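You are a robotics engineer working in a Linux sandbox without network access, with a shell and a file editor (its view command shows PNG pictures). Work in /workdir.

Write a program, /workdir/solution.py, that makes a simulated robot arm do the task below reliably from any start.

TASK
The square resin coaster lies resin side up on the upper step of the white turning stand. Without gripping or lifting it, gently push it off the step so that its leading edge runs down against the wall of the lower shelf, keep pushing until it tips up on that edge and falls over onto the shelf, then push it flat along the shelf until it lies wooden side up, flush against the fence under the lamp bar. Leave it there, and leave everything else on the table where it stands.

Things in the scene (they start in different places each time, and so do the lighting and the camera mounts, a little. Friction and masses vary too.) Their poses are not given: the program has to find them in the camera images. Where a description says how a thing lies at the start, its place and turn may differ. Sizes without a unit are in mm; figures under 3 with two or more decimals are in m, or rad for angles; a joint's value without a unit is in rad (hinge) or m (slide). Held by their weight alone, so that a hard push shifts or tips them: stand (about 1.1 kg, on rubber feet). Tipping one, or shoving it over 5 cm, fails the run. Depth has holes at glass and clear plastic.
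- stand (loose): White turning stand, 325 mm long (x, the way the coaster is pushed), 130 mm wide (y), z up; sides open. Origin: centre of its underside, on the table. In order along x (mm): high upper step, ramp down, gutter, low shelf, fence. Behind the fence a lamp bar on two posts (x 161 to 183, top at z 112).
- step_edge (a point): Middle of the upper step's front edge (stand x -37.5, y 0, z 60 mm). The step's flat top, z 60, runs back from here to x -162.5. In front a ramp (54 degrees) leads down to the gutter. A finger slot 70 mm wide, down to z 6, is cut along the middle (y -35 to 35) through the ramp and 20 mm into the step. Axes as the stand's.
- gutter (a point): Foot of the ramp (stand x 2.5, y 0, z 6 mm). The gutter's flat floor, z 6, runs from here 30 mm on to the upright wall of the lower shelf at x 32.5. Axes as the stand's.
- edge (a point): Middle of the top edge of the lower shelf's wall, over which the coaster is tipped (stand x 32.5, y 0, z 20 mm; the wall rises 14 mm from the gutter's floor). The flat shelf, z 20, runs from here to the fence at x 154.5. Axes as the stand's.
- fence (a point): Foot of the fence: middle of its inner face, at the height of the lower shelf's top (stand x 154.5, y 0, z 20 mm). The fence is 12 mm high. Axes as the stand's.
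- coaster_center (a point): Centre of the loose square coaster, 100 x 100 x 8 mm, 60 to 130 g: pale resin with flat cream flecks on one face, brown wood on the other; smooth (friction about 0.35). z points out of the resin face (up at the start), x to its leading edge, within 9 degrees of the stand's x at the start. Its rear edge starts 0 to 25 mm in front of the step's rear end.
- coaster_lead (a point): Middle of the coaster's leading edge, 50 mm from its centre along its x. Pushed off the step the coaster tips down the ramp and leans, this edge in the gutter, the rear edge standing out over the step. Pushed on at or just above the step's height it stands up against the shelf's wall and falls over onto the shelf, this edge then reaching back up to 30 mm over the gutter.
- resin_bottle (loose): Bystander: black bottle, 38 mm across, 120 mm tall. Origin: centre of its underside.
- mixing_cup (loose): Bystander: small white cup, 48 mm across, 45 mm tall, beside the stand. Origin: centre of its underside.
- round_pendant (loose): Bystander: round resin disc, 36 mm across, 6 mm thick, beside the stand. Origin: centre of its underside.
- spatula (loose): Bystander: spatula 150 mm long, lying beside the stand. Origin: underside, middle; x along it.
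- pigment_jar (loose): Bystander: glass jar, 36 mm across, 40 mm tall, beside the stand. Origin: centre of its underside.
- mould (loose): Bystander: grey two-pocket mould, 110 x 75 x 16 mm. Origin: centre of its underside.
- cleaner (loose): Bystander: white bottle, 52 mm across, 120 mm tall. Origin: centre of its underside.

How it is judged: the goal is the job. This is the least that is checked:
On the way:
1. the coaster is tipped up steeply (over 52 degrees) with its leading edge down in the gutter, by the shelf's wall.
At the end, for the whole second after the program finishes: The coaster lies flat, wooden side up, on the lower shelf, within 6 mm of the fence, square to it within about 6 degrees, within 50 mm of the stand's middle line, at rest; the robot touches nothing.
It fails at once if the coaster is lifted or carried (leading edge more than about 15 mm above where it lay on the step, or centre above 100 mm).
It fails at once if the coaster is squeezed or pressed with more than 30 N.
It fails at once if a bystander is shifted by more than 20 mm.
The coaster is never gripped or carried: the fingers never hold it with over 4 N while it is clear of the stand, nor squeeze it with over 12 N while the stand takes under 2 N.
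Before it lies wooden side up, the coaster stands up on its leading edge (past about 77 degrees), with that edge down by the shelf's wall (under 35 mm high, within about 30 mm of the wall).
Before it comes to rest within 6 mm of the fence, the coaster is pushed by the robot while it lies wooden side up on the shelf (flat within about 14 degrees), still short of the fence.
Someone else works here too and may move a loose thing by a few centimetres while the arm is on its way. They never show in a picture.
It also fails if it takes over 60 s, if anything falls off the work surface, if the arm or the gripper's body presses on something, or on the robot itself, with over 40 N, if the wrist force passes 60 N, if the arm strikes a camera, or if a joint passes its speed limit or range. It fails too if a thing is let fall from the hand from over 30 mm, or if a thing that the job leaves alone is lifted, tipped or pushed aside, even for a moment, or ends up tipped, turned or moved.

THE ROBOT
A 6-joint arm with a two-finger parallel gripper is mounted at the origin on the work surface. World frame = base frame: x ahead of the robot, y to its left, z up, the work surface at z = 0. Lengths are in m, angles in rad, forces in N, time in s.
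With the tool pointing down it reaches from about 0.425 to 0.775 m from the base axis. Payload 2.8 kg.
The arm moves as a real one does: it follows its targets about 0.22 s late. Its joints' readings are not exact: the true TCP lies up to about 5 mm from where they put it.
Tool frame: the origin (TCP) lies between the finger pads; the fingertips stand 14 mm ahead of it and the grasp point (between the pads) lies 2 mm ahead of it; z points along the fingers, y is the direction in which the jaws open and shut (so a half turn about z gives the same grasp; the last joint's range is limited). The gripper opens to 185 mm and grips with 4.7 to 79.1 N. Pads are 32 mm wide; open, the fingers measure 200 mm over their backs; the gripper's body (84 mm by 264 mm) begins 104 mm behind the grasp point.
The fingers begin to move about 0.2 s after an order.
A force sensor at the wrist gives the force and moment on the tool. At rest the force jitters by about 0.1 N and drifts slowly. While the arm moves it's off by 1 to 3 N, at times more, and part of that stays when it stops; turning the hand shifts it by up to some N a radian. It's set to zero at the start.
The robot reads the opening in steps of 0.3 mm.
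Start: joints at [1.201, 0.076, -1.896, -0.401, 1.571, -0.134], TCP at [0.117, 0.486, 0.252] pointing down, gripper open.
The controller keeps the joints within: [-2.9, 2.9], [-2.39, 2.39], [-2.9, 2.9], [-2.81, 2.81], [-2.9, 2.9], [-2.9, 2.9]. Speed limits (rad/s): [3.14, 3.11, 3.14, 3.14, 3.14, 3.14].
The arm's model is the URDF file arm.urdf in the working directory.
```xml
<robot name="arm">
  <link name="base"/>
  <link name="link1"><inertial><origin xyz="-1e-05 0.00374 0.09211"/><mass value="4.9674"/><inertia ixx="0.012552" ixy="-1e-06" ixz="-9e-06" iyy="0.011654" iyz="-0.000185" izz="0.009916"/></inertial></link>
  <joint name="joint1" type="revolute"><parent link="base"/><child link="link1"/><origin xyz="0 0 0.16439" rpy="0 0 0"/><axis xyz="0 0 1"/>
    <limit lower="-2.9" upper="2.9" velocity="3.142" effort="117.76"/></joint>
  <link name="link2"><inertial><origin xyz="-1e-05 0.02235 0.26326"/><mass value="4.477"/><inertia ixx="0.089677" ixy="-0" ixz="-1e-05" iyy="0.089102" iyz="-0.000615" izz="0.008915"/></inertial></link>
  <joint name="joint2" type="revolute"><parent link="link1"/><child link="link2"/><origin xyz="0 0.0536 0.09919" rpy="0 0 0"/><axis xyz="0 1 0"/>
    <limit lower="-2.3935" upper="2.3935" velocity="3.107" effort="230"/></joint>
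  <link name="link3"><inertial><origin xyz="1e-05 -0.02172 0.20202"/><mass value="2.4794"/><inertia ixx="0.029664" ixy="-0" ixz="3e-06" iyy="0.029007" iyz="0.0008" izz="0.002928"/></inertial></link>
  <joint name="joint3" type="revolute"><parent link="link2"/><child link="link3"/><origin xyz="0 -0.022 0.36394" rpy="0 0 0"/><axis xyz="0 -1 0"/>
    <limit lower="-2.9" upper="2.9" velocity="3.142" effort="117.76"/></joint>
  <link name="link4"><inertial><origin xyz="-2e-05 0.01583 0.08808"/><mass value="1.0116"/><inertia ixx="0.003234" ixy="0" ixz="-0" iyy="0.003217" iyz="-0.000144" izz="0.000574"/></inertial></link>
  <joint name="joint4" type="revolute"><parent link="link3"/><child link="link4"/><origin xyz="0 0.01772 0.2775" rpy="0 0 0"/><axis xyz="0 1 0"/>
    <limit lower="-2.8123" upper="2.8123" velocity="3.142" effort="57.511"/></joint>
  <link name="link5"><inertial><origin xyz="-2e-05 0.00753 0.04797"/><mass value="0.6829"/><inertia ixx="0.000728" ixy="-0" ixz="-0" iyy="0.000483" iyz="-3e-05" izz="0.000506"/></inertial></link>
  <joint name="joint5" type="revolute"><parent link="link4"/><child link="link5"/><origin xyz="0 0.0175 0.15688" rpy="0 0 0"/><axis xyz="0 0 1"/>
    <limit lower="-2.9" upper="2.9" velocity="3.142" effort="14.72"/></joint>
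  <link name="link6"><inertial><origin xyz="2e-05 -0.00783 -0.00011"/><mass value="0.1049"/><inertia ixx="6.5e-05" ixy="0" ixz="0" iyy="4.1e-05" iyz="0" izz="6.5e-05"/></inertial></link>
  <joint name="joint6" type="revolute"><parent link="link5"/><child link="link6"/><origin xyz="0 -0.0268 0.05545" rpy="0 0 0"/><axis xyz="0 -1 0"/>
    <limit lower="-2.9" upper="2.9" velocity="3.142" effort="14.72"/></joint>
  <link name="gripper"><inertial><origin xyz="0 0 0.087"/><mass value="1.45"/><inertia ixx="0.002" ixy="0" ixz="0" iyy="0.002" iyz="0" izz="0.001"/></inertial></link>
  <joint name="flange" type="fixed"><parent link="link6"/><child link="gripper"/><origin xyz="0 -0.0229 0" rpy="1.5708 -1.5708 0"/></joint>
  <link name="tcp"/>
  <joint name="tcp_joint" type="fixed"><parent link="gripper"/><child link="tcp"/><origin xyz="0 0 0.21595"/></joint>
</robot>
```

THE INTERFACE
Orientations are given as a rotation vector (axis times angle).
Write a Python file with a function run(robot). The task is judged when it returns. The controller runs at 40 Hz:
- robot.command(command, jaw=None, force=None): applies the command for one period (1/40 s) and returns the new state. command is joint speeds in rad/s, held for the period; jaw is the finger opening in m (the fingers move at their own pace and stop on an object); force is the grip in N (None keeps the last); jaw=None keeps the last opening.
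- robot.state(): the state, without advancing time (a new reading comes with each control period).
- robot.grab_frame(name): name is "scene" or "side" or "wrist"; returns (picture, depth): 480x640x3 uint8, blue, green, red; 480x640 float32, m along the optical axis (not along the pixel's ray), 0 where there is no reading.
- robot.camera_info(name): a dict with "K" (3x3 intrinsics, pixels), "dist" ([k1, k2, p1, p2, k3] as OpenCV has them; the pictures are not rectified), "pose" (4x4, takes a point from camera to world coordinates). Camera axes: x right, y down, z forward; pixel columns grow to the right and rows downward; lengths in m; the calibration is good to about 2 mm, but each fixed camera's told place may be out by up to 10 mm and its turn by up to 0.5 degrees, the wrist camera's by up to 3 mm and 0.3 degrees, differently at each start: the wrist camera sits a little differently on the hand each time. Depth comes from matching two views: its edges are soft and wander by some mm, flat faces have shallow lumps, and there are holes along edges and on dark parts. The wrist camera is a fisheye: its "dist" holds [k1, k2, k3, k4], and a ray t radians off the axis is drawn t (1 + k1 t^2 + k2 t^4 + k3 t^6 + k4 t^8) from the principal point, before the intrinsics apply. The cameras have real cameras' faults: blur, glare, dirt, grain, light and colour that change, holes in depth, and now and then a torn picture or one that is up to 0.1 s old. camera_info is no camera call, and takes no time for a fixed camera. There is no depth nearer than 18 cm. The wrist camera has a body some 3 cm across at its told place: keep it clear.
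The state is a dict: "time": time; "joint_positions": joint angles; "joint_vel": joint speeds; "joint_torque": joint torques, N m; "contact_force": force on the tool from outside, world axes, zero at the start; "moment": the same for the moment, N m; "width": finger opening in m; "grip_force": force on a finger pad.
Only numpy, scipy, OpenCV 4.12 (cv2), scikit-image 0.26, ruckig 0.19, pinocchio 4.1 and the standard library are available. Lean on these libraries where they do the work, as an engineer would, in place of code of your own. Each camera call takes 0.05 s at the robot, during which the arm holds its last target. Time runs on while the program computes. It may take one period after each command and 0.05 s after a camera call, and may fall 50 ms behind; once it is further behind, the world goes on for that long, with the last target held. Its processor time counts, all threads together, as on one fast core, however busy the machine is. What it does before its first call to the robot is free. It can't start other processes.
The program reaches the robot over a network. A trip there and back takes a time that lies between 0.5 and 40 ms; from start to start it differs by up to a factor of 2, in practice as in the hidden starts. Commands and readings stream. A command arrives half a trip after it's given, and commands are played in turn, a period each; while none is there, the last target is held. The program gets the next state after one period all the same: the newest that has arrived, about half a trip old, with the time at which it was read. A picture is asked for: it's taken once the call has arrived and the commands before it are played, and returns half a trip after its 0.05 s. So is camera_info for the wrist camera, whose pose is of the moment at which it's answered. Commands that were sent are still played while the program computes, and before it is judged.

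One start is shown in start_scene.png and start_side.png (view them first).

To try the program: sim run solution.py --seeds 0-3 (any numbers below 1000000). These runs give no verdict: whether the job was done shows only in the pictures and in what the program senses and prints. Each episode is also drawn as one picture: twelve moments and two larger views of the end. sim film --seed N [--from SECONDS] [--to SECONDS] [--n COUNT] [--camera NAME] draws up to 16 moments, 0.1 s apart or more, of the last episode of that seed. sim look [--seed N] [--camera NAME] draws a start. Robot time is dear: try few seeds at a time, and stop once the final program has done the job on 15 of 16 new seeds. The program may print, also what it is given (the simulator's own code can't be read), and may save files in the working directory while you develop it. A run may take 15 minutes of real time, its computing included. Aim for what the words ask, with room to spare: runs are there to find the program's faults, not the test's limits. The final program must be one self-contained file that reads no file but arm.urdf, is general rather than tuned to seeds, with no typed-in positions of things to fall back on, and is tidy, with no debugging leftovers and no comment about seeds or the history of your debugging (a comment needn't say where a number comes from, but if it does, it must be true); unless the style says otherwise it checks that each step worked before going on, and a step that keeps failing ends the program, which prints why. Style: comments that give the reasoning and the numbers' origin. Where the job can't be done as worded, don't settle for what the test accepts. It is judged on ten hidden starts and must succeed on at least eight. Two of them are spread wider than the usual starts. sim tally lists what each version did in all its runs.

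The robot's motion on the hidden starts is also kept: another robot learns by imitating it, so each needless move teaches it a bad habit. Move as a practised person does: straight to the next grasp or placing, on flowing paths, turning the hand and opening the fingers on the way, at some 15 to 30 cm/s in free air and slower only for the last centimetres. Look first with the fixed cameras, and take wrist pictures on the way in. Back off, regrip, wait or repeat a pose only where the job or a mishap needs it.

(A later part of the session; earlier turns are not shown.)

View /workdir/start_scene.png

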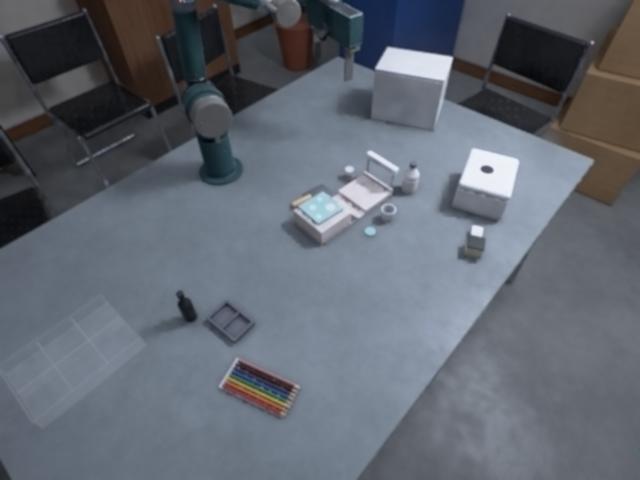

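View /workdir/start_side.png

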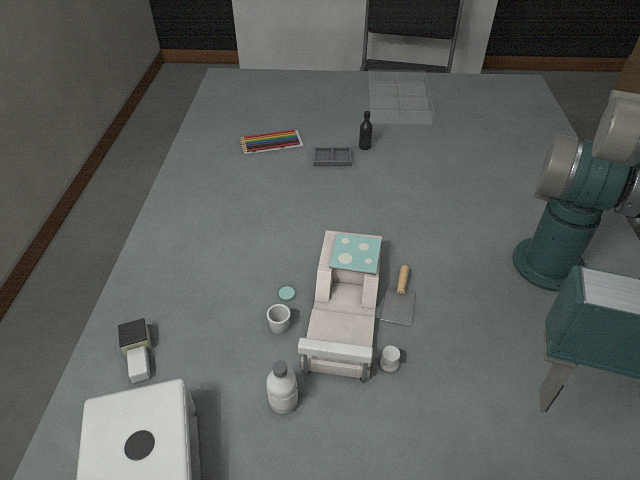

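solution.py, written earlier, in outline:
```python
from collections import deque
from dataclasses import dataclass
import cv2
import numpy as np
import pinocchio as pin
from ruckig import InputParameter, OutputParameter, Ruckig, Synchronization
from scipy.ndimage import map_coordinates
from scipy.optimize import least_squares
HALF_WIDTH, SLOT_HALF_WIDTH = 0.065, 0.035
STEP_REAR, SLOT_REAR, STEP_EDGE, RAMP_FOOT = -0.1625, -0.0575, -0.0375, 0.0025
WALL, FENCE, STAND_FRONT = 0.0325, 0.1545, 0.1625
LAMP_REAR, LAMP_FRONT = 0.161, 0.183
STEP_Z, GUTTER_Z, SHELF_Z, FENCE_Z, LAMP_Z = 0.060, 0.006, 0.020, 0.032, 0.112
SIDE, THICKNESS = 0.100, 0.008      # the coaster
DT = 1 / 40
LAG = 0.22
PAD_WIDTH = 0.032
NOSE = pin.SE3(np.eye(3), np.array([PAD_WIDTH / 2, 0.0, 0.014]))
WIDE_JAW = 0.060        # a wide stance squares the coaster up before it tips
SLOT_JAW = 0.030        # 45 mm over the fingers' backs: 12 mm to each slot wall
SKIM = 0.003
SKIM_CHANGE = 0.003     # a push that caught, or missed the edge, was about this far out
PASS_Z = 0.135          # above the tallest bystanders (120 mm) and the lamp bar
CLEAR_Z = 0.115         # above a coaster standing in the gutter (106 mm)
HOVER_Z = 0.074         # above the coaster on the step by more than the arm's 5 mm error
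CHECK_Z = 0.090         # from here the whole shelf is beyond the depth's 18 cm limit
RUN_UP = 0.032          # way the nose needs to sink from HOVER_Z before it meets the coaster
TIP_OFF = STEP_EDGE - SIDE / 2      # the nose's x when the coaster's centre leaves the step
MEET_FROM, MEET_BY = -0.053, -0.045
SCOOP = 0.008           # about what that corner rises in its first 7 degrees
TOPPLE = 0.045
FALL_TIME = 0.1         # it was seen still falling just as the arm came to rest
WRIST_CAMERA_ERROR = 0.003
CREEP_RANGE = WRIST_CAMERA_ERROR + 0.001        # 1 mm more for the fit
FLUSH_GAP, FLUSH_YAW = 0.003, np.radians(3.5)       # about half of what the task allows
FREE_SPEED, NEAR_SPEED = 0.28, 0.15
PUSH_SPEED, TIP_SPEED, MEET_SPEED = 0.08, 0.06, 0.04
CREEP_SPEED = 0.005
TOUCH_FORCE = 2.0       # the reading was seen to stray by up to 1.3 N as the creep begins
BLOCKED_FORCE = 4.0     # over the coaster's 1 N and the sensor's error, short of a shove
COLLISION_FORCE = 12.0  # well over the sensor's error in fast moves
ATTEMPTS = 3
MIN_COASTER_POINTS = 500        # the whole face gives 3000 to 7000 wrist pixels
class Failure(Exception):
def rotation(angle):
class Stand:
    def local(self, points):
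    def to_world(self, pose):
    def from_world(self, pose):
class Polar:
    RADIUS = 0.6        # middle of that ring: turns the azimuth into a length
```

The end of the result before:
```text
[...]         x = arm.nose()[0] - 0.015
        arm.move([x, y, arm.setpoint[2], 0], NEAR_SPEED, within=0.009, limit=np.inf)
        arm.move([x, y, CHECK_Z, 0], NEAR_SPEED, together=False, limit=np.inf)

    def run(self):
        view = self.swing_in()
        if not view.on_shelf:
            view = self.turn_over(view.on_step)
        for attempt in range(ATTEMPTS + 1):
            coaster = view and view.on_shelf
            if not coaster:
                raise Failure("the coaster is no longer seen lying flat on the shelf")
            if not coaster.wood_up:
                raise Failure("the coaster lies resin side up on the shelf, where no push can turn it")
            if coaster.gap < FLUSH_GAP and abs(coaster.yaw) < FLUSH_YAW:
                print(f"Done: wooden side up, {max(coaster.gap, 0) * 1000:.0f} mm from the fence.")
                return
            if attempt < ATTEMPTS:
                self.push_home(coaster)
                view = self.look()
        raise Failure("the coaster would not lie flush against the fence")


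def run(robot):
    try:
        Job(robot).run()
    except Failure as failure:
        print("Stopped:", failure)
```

```bash
cd /workdir; rm -f data/f1_*; sim run solution.py --seeds 100-107 | cut -c1-200
```

```text
seed 100: ran (15.29 s, 0.12 s of it while the program computed)
  peaks (forces smoothed over 0.04 s; joint_speed as a share of its limit): {'wrist_N': 6.8, 'joint_speed': 0.2}
  printed:
    Done: wooden side up, 0 mm from the fence.
seed 101: ran (16.3 s, 0.12 s of it while the program computed)
  peaks (forces smoothed over 0.04 s; joint_speed as a share of its limit): {'wrist_N': 5.48, 'joint_speed': 0.17}
  printed:
    Done: wooden side up, 0 mm from the fence.
seed 102: ran (15.36 s, 0.11 s of it while the program computed)
  peaks (forces smoothed over 0.04 s; joint_speed as a share of its limit): {'wrist_N': 4.66, 'joint_speed': 0.16}
  printed:
    Done: wooden side up, 0 mm from the fence.
seed 103: ran (15.46 s, 0.11 s of it while the program computed)
  peaks (forces smoothed over 0.04 s; joint_speed as a share of its limit): {'wrist_N': 4.94, 'joint_speed': 0.2}
  printed:
    Done: wooden side up, 0 mm from the fence.
seed 104: ran (15.65 s, 0.12 s of it while the program computed)
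  peaks (forces smoothed over 0.04 s; joint_speed as a share of its limit): {'wrist_N': 7.39, 'joint_speed': 0.16}
  printed:
    Done: wooden side up, 0 mm from the fence.
seed 105: ran (15.17 s, 0.12 s of it while the program computed)
  peaks (forces smoothed over 0.04 s; joint_speed as a share of its limit): {'wrist_N': 5.29, 'joint_speed': 0.17}
  printed:
    Done: wooden side up, 0 mm from the fence.
seed 106: ran (15.4 s, 0.12 s of it while the program computed)
  peaks (forces smoothed over 0.04 s; joint_speed as a share of its limit): {'wrist_N': 4.56, 'joint_speed': 0.17}
  printed:
    Done: wooden side up, 0 mm from the fence.
seed 107: ran (15.58 s, 0.11 s of it while the program computed)
  peaks (forces smoothed over 0.04 s; joint_speed as a share of its limit): {'wrist_N': 4.58, 'joint_speed': 0.18}
  printed:
    Done: wooden side up, 0 mm from the fence.
seed 100 drawn, picture: /workdir/pics/film_30_100.png
seed 101 drawn, picture: /workdir/pics/film_30_101.png
seed 102 drawn, picture: /workdir/pics/film_30_102.png
seed 103 drawn, picture: /workdir/pics/film_30_103.png
seed 104 drawn, picture: /workdir/pics/film_30_104.png
seed 105 drawn, picture: /workdir/pics/film_30_105.png
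seed 106 drawn, picture: /workdir/pics/film_30_106.png
seed 107 drawn, picture: /workdir/pics/film_30_107.png
8 run
```

```bash
cd /workdir; sim run solution.py --seeds 108-115 | cut -c1-200 | grep -v drawn; python - <<'E'
import cv2,glob,numpy as np
f=[sorted(glob.glob(f'pics/film_*_{s}.png'))[-1] for s in range(100,116)]
t=[cv2.resize(cv2.imread(p)[675+60:675+330,190:460],(400,400),interpolation=cv2.INTER_CUBIC) for p in f]
cv2.imwrite('pics/a.png',np.vstack([np.hstack(t[i:i+4]) for i in range(0,16,4)]))
E
```

View /workdir/pics/a.png

View /workdir/pics/film_30_104.png

```text
seed 108: ran (15.68 s, 0.11 s of it while the program computed)
  peaks (forces smoothed over 0.04 s; joint_speed as a share of its limit): {'wrist_N': 5.13, 'joint_speed': 0.16}
  printed:
    Done: wooden side up, 0 mm from the fence.
seed 109: ran (15.02 s, 0.12 s of it while the program computed)
  peaks (forces smoothed over 0.04 s; joint_speed as a share of its limit): {'wrist_N': 5.41, 'joint_speed': 0.16}
  printed:
    Done: wooden side up, 0 mm from the fence.
seed 110: ran (15.29 s, 0.12 s of it while the program computed)
  peaks (forces smoothed over 0.04 s; joint_speed as a share of its limit): {'wrist_N': 5.88, 'joint_speed': 0.17}
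  printed:
    Done: wooden side up, 0 mm from the fence.
seed 111: ran (15.83 s, 0.11 s of it while the program computed)
  peaks (forces smoothed over 0.04 s; joint_speed as a share of its limit): {'wrist_N': 4.43, 'joint_speed': 0.17}
  printed:
    Done: wooden side up, 0 mm from the fence.
seed 112: ran (14.63 s, 0.12 s of it while the program computed)
  peaks (forces smoothed over 0.04 s; joint_speed as a share of its limit): {'wrist_N': 7.43, 'joint_speed': 0.2}
  printed:
    Done: wooden side up, 0 mm from the fence.
seed 113: ran (15.65 s, 0.12 s of it while the program computed)
  peaks (forces smoothed over 0.04 s; joint_speed as a share of its limit): {'wrist_N': 5.79, 'joint_speed': 0.2}
  printed:
    Done: wooden side up, 0 mm from the fence.
seed 114: ran (15.51 s, 0.11 s of it while the program computed)
  peaks (forces smoothed over 0.04 s; joint_speed as a share of its limit): {'wrist_N': 5.62, 'joint_speed': 0.2}
  printed:
    Done: wooden side up, 0 mm from the fence.
seed 115: ran (15.11 s, 0.11 s of it while the program computed)
  peaks (forces smoothed over 0.04 s; joint_speed as a share of its limit): {'wrist_N': 4.42, 'joint_speed': 0.19}
  printed:
    Done: wooden side up, 0 mm from the fence.
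8 run
```

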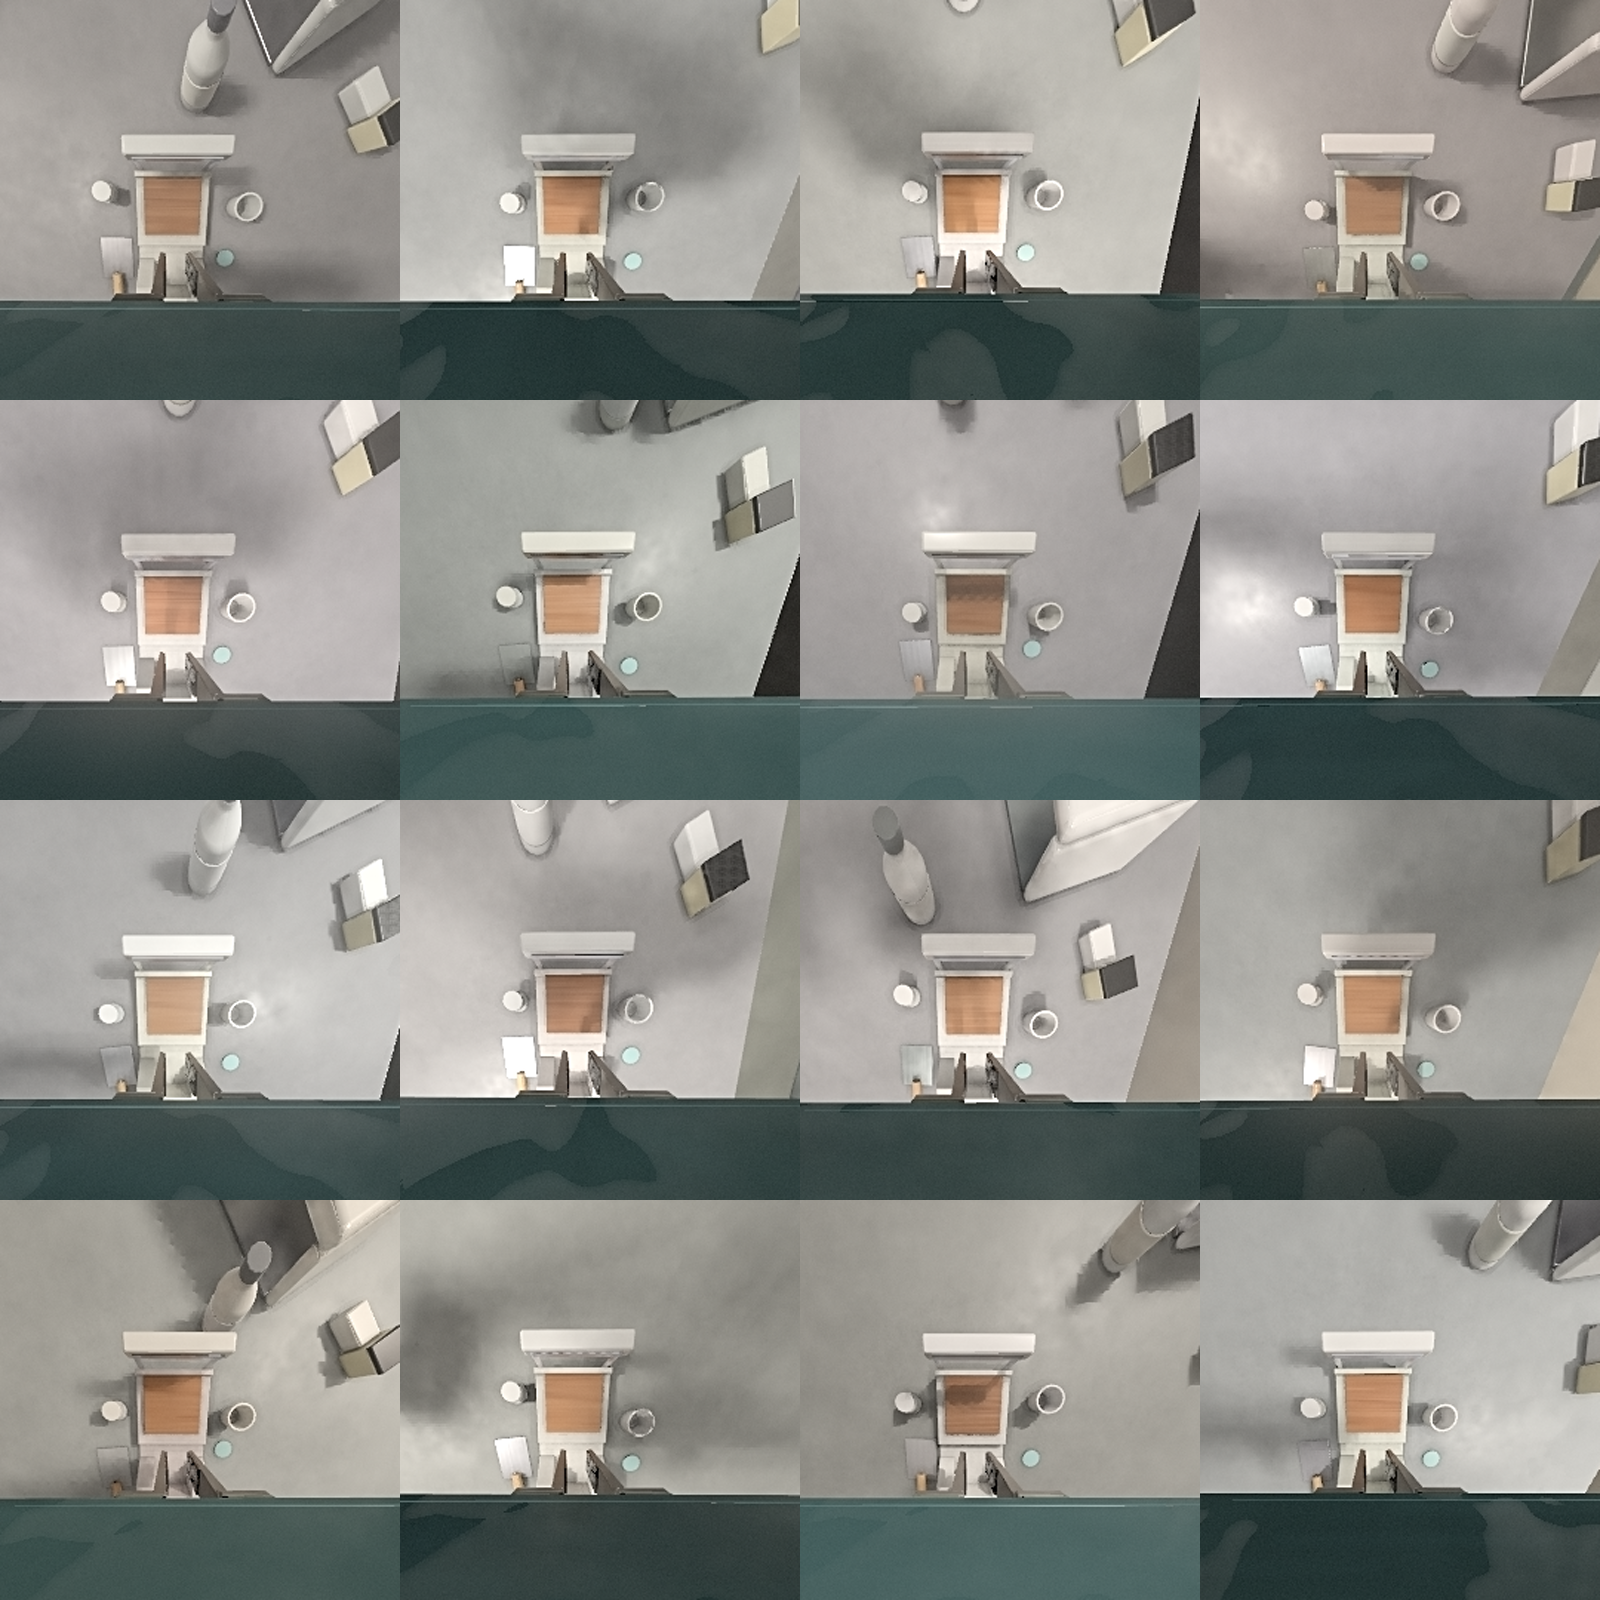

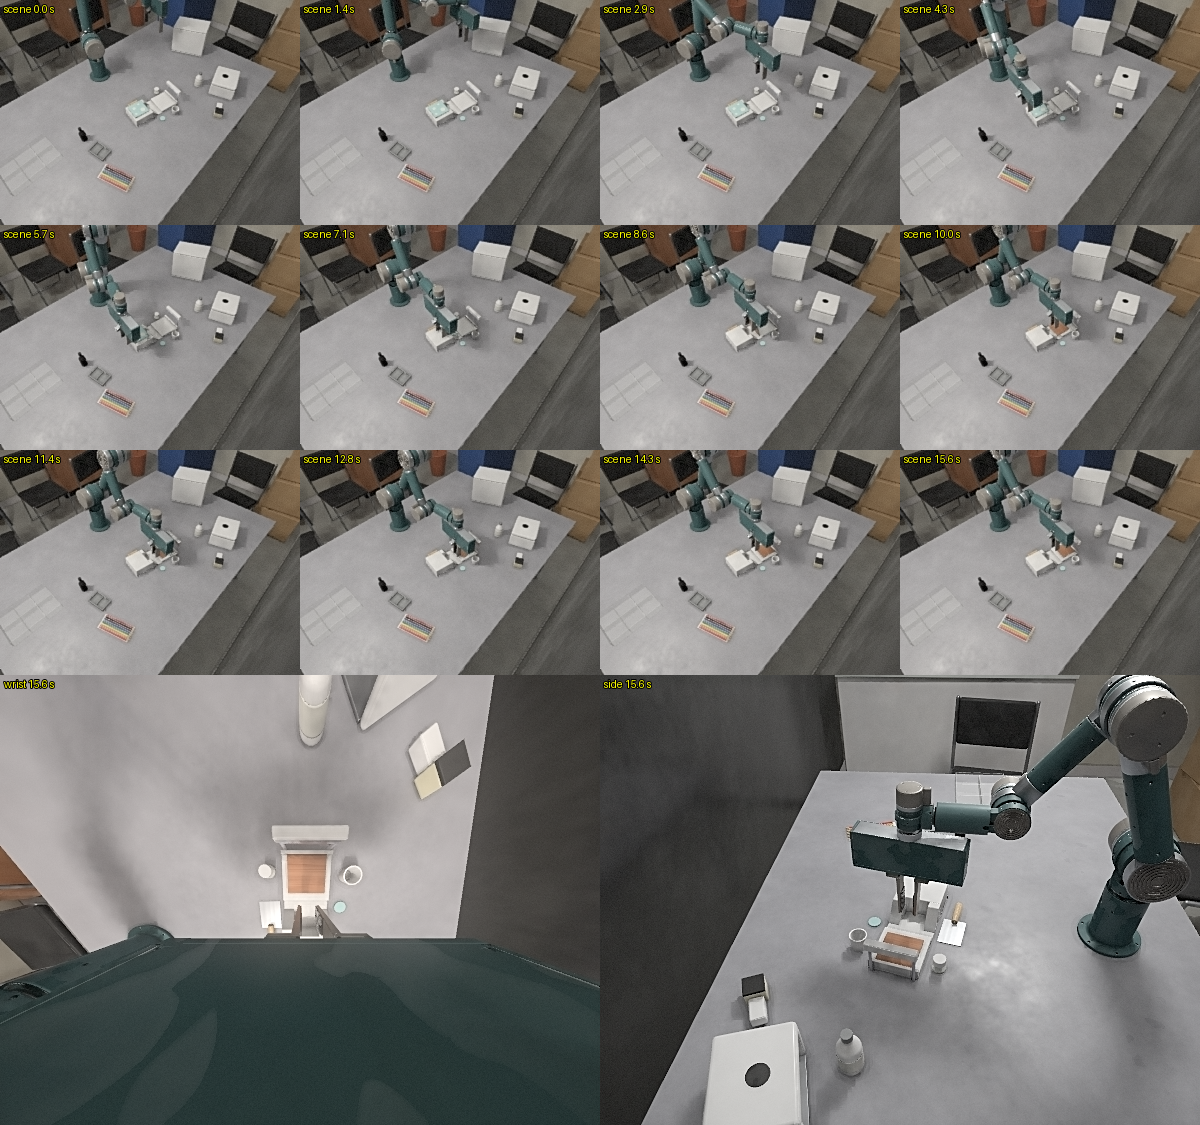

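```bash
cd /workdir; cat > dev/reach.py <<'E'
import sys,itertools;sys.path.insert(0,'.')
from solution import *
model=pin.buildModelFromUrdf('arm.urdf');bad=[];mx=np.zeros(6);n=0
class R:
    def __init__(s):s.q=np.array([1.201,0.076,-1.896,-0.401,1.571,-0.134])
    def state(s):return dict(joint_positions=s.q.copy(),contact_force=np.zeros(3))
    def command(s,v,jaw=None):
        global mx;s.q+=v*DT;mx=np.maximum(mx,abs(s.q));return s.state()
for x,y,a in itertools.product((.45,.58,.72),(-.2,0,.26),(55,90,125)):
    S=Stand(np.array([x,y,0]),np.radians(a));A=Arm(R(),model);n+=1
    try:
        A.move(A.chart.from_world(S.to_world(np.array([-.2,0,.074,0]))),.28);A.use_chart(S)
        for g in([.045,0,.063,0],[.06,0,.023,0],[.04,0,.09,0]):A.move(g,.15)
    except Failure: bad.append((x,y,a))
print(n,bad,mx.round(2))
E
python dev/reach.py; sim tally | tail -30; rm -rf __pycache__ data
```

```text
27 [(0.72, -0.2, 125), (0.72, 0, 125)] [1.2  1.36 2.76 1.47 1.57 2.86]
versions 1-2: 4 runs
version 3, dev/t.py: 2 runs, on seeds 0,2; peak wrist force 6 N, highest fall 8 mm, largest shift of a thing to be left alone 0 mm
version 4, dev/t.py: 4 runs, on seeds 4-7; peak wrist force 7 N, highest fall 9 mm, largest shift of a thing to be left alone 0 mm
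version 5, dev/t.py: 4 runs, on seeds 8-11; peak wrist force 6 N, highest fall 8 mm, largest shift of a thing to be left alone 0 mm
version 6, dev/fault_moved.py: 1 runs, on seeds 12; peak wrist force 7 N, highest fall 7 mm, largest shift of a thing to be left alone 0 mm
version 7, dev/fault_high.py: 1 runs, on seeds 13; peak wrist force 2 N, highest fall 0 mm, largest shift of a thing to be left alone 0 mm
version 8, dev/fault_short.py: 1 runs, on seeds 14; peak wrist force 8 N, highest fall 3 mm, largest shift of a thing to be left alone 0 mm
version 9, dev/fault_high.py: 1 runs, on seeds 13; peak wrist force 6 N, highest fall 0 mm, largest shift of a thing to be left alone 0 mm
version 10, dev/fault_short.py: 1 runs, on seeds 14; peak wrist force 8 N, highest fall 2 mm, largest shift of a thing to be left alone 0 mm
version 11, dev/t.py: 1 runs, on seeds 14; peak wrist force 4 N, highest fall 8 mm, largest shift of a thing to be left alone 0 mm
version 12, dev/fault_high.py: 1 runs, on seeds 13; peak wrist force 5 N, highest fall 8 mm, largest shift of a thing to be left alone 0 mm
version 13, dev/fault_short.py: 1 runs, on seeds 15; peak wrist force 5 N, highest fall 8 mm, largest shift of a thing to be left alone 0 mm
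version 14, solution.py as it stands: 16 runs, on seeds 100-115; peak wrist force 7 N, highest fall 9 mm, largest shift of a thing to be left alone 0 mm
```

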